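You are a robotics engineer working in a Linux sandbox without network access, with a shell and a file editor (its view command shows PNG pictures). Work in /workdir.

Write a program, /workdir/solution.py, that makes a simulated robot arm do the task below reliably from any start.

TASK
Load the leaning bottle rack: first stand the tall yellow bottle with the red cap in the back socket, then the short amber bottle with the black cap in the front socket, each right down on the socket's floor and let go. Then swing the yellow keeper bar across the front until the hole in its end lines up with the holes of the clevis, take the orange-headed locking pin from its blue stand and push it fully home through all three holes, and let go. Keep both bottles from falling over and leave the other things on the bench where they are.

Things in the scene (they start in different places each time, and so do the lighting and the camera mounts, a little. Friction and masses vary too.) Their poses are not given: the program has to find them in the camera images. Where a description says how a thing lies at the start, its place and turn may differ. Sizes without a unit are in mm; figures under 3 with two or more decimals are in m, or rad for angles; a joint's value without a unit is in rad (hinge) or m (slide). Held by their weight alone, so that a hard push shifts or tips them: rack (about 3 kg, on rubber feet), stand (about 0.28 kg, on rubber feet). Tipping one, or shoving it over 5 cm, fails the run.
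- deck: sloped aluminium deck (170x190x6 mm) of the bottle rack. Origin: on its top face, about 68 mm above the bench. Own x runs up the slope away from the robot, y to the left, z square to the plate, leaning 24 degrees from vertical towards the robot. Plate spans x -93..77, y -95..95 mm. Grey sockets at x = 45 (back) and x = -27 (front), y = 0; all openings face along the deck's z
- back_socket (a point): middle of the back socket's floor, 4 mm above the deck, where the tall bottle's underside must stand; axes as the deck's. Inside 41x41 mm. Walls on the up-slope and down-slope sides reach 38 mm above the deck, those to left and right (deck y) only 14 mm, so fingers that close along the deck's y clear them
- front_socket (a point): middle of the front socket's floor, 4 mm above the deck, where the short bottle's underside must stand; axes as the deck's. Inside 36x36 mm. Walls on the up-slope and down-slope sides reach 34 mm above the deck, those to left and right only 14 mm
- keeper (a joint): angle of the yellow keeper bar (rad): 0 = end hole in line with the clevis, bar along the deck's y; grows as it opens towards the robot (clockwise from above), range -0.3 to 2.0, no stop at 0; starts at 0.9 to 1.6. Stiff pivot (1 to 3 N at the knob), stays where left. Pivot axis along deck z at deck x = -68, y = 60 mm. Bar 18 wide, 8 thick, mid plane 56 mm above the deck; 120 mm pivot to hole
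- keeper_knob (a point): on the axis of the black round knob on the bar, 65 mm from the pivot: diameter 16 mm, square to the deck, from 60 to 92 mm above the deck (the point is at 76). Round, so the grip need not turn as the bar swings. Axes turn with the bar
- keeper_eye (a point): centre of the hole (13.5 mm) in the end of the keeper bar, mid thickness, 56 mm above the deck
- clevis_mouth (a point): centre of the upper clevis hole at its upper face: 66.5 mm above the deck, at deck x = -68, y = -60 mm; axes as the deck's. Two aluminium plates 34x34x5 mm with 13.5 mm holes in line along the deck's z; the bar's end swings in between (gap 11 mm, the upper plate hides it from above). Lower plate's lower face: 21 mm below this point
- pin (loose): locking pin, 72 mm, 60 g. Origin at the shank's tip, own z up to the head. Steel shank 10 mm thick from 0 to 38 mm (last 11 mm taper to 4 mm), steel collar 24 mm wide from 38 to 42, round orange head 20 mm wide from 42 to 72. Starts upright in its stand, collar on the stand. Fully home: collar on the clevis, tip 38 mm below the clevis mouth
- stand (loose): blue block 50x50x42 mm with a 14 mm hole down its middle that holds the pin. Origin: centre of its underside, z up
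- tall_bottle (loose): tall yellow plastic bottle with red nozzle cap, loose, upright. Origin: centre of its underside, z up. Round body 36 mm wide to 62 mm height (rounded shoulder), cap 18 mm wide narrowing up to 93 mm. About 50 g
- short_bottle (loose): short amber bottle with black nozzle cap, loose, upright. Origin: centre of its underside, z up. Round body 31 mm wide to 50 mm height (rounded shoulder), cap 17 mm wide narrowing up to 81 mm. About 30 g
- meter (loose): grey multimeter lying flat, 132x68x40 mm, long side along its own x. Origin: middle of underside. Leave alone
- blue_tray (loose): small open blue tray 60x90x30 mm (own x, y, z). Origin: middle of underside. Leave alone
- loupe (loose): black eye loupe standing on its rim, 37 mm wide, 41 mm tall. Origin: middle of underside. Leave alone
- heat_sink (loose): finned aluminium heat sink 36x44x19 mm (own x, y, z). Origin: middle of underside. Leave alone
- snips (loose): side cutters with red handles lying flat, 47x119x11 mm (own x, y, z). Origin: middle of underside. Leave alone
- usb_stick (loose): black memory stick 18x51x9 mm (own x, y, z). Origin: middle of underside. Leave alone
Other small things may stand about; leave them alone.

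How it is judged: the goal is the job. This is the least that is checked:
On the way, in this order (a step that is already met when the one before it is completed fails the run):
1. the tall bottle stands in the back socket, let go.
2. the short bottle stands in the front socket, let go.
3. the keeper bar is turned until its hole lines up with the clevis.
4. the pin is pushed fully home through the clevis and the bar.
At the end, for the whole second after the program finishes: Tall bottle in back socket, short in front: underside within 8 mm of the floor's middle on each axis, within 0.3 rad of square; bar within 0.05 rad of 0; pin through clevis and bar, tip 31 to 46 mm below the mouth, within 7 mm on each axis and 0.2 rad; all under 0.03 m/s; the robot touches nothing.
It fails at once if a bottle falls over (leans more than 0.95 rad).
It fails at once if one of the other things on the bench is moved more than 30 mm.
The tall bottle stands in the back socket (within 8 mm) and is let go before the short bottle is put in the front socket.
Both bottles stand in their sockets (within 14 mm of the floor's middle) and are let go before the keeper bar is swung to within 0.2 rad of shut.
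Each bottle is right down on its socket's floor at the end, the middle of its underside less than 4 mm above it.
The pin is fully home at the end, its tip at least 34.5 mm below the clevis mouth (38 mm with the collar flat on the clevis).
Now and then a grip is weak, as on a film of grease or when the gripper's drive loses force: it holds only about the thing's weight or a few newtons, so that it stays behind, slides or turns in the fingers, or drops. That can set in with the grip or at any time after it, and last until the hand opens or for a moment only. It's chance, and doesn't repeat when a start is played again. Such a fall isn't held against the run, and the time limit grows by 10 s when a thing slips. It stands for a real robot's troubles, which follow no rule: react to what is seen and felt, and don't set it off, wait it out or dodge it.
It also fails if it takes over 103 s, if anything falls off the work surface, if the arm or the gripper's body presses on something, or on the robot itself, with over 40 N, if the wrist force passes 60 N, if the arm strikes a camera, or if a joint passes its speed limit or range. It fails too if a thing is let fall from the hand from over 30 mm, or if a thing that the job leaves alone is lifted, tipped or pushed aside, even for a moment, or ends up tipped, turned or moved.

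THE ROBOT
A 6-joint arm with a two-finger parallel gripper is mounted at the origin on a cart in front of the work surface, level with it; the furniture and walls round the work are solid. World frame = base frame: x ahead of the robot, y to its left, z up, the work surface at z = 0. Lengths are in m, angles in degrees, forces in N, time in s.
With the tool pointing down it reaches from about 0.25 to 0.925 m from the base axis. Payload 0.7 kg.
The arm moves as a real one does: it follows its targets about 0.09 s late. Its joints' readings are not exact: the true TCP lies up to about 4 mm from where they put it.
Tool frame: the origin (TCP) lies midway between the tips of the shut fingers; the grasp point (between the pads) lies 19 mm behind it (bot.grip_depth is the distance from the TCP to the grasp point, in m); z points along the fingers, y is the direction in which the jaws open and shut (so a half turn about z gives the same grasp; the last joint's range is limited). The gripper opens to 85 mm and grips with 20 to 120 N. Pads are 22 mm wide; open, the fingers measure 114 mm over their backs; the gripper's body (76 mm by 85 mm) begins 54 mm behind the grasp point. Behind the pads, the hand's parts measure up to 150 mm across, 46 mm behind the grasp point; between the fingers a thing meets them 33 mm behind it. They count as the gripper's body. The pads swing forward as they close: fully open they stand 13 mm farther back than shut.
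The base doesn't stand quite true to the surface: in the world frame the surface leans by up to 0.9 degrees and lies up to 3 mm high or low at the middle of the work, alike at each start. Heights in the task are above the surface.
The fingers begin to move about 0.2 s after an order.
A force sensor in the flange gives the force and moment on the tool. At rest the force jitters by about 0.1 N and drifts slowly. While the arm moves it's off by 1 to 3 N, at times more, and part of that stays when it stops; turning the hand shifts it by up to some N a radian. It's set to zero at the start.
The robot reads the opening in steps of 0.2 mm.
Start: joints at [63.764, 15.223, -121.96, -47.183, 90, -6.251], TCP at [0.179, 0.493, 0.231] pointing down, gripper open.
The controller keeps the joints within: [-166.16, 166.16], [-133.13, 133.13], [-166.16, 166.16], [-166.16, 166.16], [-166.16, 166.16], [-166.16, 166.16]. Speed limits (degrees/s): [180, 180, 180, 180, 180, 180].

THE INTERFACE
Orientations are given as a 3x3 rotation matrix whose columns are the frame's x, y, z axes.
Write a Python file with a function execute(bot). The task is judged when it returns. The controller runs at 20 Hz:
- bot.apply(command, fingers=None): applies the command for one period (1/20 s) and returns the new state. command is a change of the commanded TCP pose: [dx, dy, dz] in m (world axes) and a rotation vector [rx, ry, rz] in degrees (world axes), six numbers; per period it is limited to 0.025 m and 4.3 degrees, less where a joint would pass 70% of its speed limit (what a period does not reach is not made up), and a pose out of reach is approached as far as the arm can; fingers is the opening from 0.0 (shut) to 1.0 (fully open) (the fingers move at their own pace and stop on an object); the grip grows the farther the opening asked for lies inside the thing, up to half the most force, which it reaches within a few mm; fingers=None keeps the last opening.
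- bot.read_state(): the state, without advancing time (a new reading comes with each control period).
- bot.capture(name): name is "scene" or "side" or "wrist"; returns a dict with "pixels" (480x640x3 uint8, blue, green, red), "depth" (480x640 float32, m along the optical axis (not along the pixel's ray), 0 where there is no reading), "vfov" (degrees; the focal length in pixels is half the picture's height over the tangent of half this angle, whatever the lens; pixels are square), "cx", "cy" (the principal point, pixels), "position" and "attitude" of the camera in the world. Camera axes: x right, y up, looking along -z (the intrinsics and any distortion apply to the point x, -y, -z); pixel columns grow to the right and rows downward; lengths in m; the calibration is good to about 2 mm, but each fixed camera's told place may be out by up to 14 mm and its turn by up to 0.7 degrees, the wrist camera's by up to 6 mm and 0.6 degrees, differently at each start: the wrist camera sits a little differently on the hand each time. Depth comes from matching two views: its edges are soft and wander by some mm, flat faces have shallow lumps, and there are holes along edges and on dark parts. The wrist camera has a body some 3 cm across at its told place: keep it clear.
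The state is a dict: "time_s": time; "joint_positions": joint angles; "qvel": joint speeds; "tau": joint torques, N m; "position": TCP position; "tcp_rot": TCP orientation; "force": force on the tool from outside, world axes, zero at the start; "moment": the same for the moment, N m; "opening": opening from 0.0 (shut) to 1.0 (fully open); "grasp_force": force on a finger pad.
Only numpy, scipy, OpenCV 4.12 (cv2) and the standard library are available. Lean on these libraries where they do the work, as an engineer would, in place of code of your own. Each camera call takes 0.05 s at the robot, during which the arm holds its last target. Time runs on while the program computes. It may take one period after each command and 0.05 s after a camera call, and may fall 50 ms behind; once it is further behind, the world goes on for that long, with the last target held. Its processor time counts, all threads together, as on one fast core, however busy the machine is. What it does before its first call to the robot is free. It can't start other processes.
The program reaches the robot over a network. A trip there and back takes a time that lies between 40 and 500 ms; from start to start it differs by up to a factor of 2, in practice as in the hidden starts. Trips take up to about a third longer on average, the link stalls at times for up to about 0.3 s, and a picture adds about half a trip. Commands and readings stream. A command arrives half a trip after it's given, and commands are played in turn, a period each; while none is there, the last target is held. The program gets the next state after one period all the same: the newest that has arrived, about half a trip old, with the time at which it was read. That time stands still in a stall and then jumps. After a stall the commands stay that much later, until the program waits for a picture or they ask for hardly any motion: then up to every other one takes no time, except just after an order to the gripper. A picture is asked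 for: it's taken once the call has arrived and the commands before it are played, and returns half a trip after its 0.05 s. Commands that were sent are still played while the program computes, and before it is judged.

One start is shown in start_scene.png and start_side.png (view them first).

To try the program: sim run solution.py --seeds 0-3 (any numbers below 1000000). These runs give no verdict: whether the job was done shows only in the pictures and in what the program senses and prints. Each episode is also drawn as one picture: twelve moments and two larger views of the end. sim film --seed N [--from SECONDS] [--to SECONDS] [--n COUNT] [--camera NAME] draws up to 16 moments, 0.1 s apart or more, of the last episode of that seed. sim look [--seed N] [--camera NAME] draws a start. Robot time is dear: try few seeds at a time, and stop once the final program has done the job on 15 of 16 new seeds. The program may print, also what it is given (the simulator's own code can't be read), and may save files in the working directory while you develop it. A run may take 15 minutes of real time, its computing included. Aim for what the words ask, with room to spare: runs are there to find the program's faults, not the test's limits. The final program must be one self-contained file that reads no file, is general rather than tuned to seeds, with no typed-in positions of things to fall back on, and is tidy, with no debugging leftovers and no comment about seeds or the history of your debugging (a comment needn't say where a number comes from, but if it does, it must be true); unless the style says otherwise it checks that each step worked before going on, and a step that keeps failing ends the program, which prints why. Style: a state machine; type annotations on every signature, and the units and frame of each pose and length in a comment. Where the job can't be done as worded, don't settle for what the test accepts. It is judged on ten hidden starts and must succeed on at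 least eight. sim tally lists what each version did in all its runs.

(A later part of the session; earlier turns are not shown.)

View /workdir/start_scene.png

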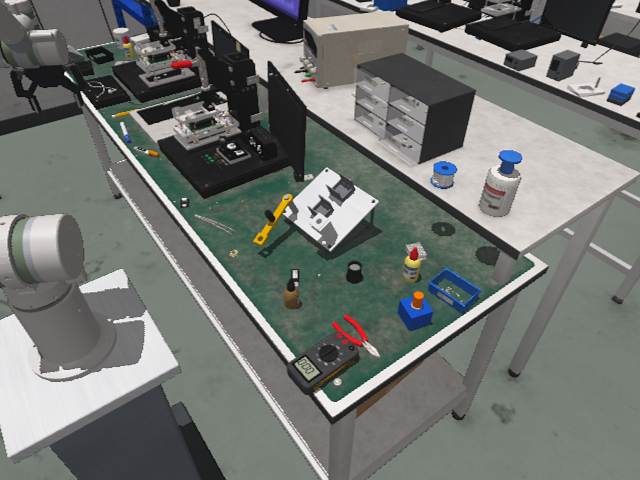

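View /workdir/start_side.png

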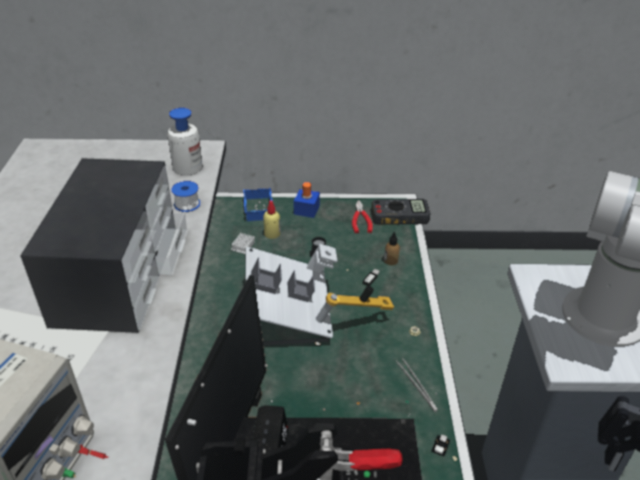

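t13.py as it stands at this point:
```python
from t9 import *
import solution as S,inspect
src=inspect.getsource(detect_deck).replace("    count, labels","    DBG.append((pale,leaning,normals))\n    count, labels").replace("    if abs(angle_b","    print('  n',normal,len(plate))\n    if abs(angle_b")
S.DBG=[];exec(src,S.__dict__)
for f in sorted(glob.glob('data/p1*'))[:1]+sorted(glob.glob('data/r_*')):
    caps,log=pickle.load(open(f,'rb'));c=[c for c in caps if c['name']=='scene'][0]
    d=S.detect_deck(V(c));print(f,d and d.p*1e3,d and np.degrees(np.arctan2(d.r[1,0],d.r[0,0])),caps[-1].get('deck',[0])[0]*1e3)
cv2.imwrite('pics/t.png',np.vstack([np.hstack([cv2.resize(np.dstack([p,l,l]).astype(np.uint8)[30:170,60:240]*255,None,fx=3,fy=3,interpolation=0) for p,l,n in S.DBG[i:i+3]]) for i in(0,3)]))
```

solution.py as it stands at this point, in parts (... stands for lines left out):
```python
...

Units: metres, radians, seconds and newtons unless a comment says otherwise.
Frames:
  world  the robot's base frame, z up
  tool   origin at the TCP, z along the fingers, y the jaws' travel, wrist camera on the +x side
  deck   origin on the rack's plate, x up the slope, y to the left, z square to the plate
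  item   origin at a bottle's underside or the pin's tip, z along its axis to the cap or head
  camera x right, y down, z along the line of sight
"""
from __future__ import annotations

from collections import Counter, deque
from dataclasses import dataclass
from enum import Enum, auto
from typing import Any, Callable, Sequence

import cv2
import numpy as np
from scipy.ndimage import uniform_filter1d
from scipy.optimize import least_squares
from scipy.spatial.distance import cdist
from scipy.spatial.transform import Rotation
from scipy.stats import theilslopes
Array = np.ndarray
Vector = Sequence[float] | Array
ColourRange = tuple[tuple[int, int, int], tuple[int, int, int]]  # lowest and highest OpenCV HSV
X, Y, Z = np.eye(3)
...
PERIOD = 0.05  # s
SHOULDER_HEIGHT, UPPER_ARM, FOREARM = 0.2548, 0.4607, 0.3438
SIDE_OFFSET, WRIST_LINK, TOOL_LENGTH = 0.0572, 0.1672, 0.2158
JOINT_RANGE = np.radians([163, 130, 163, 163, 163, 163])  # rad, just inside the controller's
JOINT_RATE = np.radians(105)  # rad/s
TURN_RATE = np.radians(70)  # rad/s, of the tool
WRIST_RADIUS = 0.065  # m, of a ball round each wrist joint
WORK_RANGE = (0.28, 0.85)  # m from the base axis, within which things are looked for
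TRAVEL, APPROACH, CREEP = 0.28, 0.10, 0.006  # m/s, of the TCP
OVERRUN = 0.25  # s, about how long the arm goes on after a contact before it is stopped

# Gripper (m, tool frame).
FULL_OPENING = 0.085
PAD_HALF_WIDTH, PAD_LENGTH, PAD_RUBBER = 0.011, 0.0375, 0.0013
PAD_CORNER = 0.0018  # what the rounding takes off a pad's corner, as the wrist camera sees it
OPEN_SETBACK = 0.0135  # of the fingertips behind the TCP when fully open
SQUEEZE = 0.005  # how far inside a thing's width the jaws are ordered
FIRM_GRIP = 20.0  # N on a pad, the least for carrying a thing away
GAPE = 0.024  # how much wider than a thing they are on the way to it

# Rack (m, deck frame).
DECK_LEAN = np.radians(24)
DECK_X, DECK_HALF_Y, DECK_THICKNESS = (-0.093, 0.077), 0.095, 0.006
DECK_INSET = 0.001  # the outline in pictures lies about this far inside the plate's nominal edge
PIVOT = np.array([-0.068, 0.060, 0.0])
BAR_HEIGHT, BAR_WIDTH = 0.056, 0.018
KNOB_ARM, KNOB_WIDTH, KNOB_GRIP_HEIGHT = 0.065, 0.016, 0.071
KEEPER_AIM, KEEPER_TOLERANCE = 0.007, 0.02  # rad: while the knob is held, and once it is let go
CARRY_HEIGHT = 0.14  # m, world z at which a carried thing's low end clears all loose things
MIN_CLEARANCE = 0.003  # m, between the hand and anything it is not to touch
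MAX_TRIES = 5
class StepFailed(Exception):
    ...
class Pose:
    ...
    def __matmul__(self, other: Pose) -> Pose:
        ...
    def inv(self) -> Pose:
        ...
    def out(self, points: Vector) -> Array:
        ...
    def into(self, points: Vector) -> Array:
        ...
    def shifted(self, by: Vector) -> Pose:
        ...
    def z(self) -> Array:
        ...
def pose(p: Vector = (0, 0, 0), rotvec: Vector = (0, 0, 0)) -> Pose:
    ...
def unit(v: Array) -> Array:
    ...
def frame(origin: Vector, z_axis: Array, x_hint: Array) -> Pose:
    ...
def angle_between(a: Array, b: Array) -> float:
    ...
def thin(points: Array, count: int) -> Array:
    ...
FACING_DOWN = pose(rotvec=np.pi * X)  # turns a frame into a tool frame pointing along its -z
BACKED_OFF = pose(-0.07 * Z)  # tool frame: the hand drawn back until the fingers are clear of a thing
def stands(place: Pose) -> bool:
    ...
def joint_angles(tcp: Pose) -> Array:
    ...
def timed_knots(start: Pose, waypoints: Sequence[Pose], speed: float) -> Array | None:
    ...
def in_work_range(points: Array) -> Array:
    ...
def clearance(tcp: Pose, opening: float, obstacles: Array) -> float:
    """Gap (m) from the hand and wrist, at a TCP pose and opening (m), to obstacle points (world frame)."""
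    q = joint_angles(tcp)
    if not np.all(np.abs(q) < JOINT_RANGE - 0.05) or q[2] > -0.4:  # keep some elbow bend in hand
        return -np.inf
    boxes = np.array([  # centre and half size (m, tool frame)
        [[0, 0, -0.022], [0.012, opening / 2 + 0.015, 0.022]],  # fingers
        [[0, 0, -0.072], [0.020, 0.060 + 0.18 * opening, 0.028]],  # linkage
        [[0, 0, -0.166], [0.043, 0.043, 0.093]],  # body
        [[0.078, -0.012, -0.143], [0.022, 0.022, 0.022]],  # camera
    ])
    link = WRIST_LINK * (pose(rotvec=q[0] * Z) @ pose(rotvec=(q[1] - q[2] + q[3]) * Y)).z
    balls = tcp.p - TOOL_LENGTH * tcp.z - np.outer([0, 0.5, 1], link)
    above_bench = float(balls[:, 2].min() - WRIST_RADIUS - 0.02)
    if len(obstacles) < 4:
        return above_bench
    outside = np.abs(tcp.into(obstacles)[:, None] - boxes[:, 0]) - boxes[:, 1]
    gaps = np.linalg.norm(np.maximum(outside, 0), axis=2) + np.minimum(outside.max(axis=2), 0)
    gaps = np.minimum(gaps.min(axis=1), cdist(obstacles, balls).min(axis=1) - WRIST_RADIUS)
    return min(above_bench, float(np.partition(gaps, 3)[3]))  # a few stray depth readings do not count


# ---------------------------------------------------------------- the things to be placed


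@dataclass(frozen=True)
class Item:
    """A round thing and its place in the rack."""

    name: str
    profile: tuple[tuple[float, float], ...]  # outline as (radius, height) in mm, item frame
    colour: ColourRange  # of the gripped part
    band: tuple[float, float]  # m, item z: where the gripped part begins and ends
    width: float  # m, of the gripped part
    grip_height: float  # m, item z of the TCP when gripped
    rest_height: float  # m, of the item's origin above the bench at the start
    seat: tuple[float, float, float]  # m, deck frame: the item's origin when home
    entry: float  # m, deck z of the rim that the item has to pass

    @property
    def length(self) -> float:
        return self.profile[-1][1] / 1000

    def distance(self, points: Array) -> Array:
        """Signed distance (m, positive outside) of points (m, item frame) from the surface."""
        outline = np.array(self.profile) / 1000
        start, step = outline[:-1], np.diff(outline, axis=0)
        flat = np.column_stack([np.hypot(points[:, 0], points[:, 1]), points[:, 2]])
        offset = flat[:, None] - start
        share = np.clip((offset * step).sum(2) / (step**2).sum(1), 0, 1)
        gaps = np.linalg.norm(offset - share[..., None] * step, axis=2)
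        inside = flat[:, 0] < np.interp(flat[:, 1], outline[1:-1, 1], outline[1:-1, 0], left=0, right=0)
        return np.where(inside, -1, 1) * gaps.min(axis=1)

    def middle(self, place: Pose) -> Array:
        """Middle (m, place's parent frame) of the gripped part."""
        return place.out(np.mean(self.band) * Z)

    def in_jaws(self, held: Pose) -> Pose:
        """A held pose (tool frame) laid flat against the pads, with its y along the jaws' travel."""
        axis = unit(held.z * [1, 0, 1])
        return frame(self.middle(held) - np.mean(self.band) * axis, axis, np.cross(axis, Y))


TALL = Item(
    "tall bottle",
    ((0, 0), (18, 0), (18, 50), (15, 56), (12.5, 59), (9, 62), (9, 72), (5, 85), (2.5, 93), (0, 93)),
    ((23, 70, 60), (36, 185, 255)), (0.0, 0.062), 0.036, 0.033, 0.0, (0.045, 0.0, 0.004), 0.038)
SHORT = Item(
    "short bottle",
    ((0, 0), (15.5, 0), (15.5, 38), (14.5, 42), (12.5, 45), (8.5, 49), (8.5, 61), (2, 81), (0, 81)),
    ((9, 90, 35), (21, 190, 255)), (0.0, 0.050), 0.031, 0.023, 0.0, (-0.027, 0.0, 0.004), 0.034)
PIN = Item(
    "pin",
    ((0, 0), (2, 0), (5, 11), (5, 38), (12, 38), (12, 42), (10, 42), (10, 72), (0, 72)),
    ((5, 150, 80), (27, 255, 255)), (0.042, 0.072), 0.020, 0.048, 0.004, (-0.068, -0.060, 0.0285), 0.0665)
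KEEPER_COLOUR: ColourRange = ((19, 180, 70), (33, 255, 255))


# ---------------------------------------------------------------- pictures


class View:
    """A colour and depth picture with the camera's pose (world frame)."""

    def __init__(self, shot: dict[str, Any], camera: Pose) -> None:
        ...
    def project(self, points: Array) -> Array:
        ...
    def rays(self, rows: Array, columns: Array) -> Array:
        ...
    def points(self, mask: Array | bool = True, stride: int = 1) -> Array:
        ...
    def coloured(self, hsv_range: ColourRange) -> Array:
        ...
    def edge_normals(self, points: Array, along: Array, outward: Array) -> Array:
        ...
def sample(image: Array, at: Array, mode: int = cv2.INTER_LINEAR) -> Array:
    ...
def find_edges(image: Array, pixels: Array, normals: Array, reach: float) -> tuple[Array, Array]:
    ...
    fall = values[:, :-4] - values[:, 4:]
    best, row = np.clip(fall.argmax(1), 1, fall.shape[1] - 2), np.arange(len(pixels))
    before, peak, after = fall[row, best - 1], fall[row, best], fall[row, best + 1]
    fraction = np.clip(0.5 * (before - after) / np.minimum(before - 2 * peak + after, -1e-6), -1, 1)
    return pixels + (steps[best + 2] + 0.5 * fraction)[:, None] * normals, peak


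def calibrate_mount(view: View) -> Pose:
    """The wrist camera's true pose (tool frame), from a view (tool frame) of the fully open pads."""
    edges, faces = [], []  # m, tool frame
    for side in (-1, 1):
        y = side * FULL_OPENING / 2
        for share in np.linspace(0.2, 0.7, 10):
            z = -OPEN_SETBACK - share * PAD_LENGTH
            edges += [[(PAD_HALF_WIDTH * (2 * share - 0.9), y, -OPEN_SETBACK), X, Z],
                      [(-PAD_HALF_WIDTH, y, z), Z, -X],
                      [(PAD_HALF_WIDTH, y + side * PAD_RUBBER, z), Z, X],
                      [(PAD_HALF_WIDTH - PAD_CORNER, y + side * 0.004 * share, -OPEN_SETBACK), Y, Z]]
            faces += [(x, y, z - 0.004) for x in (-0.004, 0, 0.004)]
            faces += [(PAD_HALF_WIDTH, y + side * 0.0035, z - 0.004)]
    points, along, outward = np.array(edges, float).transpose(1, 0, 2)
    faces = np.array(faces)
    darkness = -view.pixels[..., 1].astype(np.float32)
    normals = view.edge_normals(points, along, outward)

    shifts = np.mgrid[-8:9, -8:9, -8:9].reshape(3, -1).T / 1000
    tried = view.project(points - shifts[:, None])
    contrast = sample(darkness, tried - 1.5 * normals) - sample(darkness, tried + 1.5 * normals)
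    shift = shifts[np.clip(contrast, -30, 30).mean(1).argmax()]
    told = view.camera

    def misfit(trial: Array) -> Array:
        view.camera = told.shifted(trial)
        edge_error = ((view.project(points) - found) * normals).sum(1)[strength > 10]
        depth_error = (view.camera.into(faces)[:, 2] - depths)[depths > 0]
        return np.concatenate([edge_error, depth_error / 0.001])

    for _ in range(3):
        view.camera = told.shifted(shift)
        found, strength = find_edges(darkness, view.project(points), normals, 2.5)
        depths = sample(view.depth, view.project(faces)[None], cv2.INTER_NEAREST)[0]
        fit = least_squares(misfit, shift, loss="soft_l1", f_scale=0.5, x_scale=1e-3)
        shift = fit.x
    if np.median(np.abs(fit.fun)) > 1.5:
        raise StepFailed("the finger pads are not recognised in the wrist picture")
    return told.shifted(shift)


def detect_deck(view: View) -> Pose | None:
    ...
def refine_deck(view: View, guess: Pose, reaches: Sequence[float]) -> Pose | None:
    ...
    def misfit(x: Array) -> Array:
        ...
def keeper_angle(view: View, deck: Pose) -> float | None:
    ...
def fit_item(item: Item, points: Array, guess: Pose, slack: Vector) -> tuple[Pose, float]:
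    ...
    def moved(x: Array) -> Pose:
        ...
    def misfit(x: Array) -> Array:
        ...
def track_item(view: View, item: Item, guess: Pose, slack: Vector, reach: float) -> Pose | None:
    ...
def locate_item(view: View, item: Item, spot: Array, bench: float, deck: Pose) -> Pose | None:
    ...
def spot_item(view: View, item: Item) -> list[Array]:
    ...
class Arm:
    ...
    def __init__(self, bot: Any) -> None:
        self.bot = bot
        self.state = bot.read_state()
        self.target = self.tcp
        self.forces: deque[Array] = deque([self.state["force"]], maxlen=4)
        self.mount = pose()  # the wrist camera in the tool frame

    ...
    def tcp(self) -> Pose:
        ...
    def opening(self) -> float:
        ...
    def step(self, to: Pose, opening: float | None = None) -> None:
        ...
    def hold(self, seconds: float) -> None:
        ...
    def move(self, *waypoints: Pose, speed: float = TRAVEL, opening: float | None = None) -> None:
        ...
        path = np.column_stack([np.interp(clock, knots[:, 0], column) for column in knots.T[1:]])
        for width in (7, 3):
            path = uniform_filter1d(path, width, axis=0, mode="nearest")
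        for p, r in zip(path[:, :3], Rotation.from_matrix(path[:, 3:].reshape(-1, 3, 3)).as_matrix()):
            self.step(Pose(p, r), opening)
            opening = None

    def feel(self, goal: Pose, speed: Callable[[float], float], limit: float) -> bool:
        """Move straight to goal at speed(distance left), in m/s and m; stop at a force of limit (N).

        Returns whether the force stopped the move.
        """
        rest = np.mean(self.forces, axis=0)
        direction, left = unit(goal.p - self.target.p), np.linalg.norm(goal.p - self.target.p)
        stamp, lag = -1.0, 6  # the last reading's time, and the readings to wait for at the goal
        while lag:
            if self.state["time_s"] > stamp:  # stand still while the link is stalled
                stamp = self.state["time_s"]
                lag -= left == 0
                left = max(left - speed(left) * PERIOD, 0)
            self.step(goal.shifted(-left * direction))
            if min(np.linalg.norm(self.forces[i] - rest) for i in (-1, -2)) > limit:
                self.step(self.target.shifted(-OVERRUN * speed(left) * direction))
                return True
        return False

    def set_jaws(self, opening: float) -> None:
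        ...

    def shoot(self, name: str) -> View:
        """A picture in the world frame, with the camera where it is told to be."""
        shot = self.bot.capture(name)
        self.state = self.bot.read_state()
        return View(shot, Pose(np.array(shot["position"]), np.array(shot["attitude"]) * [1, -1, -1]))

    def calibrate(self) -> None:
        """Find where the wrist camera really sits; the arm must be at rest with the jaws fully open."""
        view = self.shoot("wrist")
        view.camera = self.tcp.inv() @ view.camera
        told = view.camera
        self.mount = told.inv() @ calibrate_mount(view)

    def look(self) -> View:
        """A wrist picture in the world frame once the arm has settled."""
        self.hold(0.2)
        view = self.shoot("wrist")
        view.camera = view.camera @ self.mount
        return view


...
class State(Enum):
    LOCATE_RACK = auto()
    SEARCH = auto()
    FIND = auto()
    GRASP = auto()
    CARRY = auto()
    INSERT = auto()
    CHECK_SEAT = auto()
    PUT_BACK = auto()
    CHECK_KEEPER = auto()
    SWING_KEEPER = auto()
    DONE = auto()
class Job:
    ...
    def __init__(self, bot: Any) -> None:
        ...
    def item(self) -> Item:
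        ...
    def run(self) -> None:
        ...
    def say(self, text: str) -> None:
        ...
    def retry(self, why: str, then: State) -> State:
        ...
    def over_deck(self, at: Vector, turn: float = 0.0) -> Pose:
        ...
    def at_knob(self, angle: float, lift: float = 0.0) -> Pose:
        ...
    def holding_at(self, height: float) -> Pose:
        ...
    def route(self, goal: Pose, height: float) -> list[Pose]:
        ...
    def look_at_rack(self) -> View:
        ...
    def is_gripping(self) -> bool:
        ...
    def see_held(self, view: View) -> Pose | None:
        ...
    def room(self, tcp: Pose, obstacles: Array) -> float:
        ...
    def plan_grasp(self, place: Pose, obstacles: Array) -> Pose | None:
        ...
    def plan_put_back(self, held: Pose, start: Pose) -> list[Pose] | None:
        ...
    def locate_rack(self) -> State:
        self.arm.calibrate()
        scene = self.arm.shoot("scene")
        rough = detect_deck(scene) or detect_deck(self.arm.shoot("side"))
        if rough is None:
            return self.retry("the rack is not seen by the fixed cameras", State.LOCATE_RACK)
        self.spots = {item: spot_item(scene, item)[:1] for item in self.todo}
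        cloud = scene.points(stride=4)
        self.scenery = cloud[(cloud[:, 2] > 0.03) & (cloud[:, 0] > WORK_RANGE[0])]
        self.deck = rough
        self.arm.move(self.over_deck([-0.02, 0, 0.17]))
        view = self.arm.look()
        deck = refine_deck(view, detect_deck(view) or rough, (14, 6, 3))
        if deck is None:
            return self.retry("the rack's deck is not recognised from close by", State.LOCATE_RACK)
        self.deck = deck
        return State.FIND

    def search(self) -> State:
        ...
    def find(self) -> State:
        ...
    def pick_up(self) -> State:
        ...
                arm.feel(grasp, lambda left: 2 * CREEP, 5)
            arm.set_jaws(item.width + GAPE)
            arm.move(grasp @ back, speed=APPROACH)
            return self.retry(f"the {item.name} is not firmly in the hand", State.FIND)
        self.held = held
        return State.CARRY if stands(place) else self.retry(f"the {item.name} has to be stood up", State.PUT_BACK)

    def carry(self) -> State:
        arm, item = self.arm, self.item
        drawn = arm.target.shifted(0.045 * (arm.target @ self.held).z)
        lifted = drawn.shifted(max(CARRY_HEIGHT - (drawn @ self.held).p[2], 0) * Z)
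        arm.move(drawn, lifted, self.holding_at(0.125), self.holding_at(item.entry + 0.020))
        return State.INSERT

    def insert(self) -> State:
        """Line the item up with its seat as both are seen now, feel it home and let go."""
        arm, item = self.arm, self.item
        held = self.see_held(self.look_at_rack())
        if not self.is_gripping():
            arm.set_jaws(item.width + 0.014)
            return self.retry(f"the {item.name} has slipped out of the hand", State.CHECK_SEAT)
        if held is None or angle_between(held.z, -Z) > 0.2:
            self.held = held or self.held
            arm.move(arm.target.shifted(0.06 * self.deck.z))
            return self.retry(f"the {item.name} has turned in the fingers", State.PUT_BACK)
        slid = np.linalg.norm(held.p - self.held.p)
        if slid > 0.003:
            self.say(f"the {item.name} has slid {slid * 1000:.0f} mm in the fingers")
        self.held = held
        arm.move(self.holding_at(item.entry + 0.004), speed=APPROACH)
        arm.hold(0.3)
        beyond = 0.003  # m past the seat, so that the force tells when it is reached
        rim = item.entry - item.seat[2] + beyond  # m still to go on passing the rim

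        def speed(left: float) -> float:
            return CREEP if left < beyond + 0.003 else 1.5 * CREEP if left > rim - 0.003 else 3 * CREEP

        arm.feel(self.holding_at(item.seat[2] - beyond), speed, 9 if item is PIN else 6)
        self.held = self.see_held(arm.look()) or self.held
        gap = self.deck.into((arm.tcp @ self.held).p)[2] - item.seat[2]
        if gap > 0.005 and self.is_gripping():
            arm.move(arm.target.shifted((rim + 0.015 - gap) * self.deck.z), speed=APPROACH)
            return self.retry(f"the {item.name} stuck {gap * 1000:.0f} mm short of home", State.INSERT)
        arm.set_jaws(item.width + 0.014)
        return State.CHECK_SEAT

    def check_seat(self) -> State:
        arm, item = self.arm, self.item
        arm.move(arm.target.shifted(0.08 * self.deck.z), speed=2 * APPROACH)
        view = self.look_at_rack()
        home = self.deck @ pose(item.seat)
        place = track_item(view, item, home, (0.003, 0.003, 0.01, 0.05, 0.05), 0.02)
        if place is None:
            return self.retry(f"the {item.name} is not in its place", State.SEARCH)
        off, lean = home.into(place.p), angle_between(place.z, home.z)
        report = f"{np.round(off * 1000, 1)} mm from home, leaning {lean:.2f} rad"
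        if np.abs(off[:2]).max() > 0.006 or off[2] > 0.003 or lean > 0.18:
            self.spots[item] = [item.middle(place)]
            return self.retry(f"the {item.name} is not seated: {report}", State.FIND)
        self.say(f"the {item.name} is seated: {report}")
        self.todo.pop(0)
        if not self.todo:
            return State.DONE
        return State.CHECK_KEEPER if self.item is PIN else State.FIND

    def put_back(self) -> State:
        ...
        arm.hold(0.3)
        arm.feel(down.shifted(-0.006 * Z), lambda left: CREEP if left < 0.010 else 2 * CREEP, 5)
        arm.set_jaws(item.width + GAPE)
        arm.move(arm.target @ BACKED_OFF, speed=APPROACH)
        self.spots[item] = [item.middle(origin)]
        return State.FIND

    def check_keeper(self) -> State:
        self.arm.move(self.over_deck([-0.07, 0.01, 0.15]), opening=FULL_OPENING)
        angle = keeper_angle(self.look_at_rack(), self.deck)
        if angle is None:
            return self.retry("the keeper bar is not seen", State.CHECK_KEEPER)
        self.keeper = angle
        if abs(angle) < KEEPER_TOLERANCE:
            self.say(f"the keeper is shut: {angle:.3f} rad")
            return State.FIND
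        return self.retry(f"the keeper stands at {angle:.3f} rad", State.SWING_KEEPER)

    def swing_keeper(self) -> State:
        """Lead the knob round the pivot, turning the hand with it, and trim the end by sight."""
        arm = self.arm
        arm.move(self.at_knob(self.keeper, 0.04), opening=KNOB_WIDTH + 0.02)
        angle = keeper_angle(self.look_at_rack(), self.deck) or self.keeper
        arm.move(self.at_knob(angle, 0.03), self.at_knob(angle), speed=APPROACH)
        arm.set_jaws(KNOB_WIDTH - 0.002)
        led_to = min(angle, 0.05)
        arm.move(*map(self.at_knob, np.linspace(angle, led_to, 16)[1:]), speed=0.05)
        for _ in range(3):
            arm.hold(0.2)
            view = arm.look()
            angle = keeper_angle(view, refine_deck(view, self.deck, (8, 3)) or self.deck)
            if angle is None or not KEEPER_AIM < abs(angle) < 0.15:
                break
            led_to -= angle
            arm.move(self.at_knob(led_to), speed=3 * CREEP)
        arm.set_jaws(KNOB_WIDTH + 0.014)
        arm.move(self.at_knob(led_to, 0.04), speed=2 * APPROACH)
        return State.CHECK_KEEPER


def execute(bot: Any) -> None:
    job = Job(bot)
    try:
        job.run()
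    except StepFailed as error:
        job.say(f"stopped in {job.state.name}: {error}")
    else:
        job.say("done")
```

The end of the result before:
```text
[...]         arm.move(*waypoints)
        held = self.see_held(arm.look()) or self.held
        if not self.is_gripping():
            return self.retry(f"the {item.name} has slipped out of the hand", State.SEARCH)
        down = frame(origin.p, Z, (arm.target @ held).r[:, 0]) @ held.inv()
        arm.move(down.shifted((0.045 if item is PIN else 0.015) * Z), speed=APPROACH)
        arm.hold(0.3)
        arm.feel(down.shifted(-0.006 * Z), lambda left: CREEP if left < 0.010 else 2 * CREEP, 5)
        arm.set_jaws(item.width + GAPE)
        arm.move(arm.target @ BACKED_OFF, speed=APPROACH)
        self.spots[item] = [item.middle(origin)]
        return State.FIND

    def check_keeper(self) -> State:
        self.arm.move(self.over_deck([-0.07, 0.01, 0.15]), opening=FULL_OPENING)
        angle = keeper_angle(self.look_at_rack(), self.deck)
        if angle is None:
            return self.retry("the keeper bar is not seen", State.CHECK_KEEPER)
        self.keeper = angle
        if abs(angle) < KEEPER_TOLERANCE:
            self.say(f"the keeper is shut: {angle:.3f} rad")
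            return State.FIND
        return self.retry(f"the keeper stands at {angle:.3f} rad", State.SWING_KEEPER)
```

```bash
cd /workdir; python3 - <<'E'
s=open('solution.py').read()
def rep(a,b):
    global s
    assert a in s,a
    s=s.replace(a,b)
def between(a,b,new):
    global s
    i=s.index(a);j=s.index(b,i)
    s=s[:i]+new+s[j:]
rep('''FIRM_GRIP = 20.0  # N on a pad, the least for carrying a thing away
GAPE = 0.024  # how much wider than a thing they are on the way to it
''','''GAPE = 0.024  # how much wider than a thing the jaws are on the way to it
RELEASE = 0.014  # how much wider than a thing they open to let go of it in the rack
FIRM_GRIP = 20.0  # N on a pad, the least for carrying a thing away
''')
rep("item.width + 0.014","item.width + RELEASE");rep("KNOB_WIDTH + 0.014","KNOB_WIDTH + RELEASE")
rep("DECK_LEAN = np.radians(24)","DECK_LEAN = np.radians(24)  # rad")
between("TALL = Item(","KEEPER_COLOUR: ",'''TALL = Item(
    name="tall bottle",
    profile=((0, 0), (18, 0), (18, 50), (15, 56), (12.5, 59), (9, 62), (9, 72), (5, 85), (2.5, 93), (0, 93)),
    colour=((23, 70, 60), (36, 185, 255)), band=(0.0, 0.062), width=0.036, grip_height=0.033,
    rest_height=0.0, seat=(0.045, 0.0, 0.004), entry=0.038)
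SHORT = Item(
    name="short bottle",
    profile=((0, 0), (15.5, 0), (15.5, 38), (14.5, 42), (12.5, 45), (8.5, 49), (8.5, 61), (2, 81), (0, 81)),
    colour=((9, 90, 35), (21, 190, 255)), band=(0.0, 0.050), width=0.031, grip_height=0.023,
    rest_height=0.0, seat=(-0.027, 0.0, 0.004), entry=0.034)
PIN = Item(
    name="pin",
    profile=((0, 0), (2, 0), (5, 11), (5, 38), (12, 38), (12, 42), (10, 42), (10, 72), (0, 72)),
    colour=((5, 150, 80), (27, 255, 255)), band=(0.042, 0.072), width=0.020, grip_height=0.048,
    rest_height=0.004, seat=(-0.068, -0.060, 0.0285), entry=0.0665)
''')
rep("def calibrate_mount(view: View) -> Pose:","def calibrate_mount(view: View) -> Pose | None:")
rep('''    if np.median(np.abs(fit.fun)) > 1.5:
        raise StepFailed("the finger pads are not recognised in the wrist picture")
    return told.shifted(shift)''','''    return told.shifted(shift) if np.median(np.abs(fit.fun)) < 1.5 else None''')
between("    def calibrate(self)","    def look(self)",'''    def calibrate(self) -> bool:
        """Find where the wrist camera really sits, with the jaws fully open; says whether that worked."""
        self.hold(0.2)
        view = self.shoot("wrist")
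        told = view.camera = self.tcp.inv() @ view.camera
        true = calibrate_mount(view)
        if true is not None:
            self.mount = told.inv() @ true
        return true is not None

''')
rep("self.mount = pose()  # the wrist camera in the tool frame","self.mount = pose()  # the true wrist camera in the frame of the told one")
rep("        self.arm.calibrate()\n",'''        """Calibrate the wrist camera, take stock with a fixed camera and measure the deck from close by."""
        calibrated = self.arm.calibrate()
''')
rep('''        self.arm.move(self.over_deck([-0.02, 0, 0.17]))
''','''        self.arm.move(self.over_deck([-0.02, 0, 0.17]))
        if not (calibrated or self.arm.calibrate()):
            return self.retry("the finger pads are not recognised in the wrist picture", State.LOCATE_RACK)
''')
between("    def feel(self","        rest = np.mean",'''    def feel(self, goal: Pose, speed: Callable[[float], float], limit: float) -> None:
        """Move straight to goal at speed(distance left), in m/s and m; stop early at a force of limit (N)."""
''')
rep('''                return True
        return False
''','''                return
''')
rep("        led_to = min(angle, 0.05)\n","        led_to = min(angle, 0.05)  # rad, the keeper angle that the hand stands for\n")
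rep("            if angle is None or not KEEPER_AIM < abs(angle) < 0.15:\n                break\n","            if angle is None or abs(angle) < KEEPER_AIM or abs(angle - led_to) > 0.06:\n                break  # shut, or the knob has slipped: check_keeper tells which\n")
rep('''    def carry(self) -> State:
''','''    def carry(self) -> State:
        """Draw the item out along its axis and bring it to just above its seat."""
''')
rep('''    def check_seat(self) -> State:
''','''    def check_seat(self) -> State:
        """Back off and see whether the item stands home by itself."""
''')
rep('''    def check_keeper(self) -> State:
''','''    def check_keeper(self) -> State:
        """Measure the bar's angle with the hand clear of it."""
''')
rep("  camera x right, y down, z along the line of sight\n","  camera x right, y down, z along the line of sight\nA pose made as `frame @ pose(offset)` has its offset (m) in that frame's axes; `.shifted` uses the parent's.\n")
rep('''def execute(bot: Any) -> None:
''','''def execute(bot: Any) -> None:
    """Do the job, or print why it cannot be done."""
''')
open('solution.py','w').write(s)
E
awk 'length>120{print FILENAME": "FNR}' solution.py; python3 -c "import solution"; md5sum solution.py; sim run solution.py --seeds 100-103
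```

```text
dd73fe9f19e0b74b891bbb2bb7d09e09  solution.py
seed 100: ran (60.68 s, 0.18 s of it while the program computed)
  peaks (forces smoothed over 0.04 s; joint_speed as a share of its limit): {'wrist_N': 23.3, 'joint_speed': 0.41}
  printed:
     18.7 s  the tall bottle is seated: [-3.4  1.   0.9] mm from home, leaning 0.01 rad
     32.9 s  the short bottle is seated: [-3.1  0.1  0.8] mm from home, leaning 0.02 rad
     34.0 s  the keeper stands at 1.578 rad
     44.1 s  the keeper is shut: -0.003 rad
     59.3 s  the pin is seated: [ 1.4 -1.  -0.2] mm from home, leaning 0.07 rad
     59.3 s  done
seed 101: ran (59.28 s, 0.17 s of it while the program computed)
  peaks (forces smoothed over 0.04 s; joint_speed as a share of its limit): {'wrist_N': 18.91, 'joint_speed': 0.39}
  printed:
     18.0 s  the tall bottle is seated: [-2.3 -1.   0.9] mm from home, leaning 0.03 rad
     33.1 s  the short bottle is seated: [-2.5  2.   0.7] mm from home, leaning 0.02 rad
     34.2 s  the keeper stands at 1.104 rad
     43.2 s  the keeper is shut: 0.007 rad
     57.9 s  the pin is seated: [-0.8  2.8  0. ] mm from home, leaning 0.05 rad
     57.9 s  done
seed 102: ran (60.59 s, 0.1 s of it while the program computed)
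  peaks (forces smoothed over 0.04 s; joint_speed as a share of its limit): {'wrist_N': 23.16, 'joint_speed': 0.48}
  printed:
     19.2 s  the tall bottle is seated: [-3.6  1.2  1. ] mm from home, leaning 0.00 rad
     33.7 s  the short bottle is seated: [-2.8  0.5  1.4] mm from home, leaning 0.02 rad
     34.8 s  the keeper stands at 1.386 rad
     44.8 s  the keeper is shut: 0.002 rad
     59.2 s  the pin is seated: [ 0.5 -0.4  0.2] mm from home, leaning 0.06 rad
     59.2 s  done
seed 103: ran (60.58 s, 0.06 s of it while the program computed)
  peaks (forces smoothed over 0.04 s; joint_speed as a share of its limit): {'wrist_N': 18.94, 'joint_speed': 0.39}
  printed:
     19.8 s  the tall bottle is seated: [-2.1  1.7  1.1] mm from home, leaning 0.02 rad
     34.5 s  the short bottle is seated: [-2.6  2.9  0.8] mm from home, leaning 0.02 rad
     35.6 s  the keeper stands at 0.986 rad
     44.6 s  the keeper is shut: -0.002 rad
     59.2 s  the pin is seated: [-0.7  0.4 -0.4] mm from home, leaning 0.04 rad
     59.2 s  done
seed 100 drawn, picture: /workdir/pics/film_27_100.png
seed 101 drawn, picture: /workdir/pics/film_27_101.png
seed 102 drawn, picture: /workdir/pics/film_27_102.png
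seed 103 drawn, picture: /workdir/pics/film_27_103.png
4 run
```

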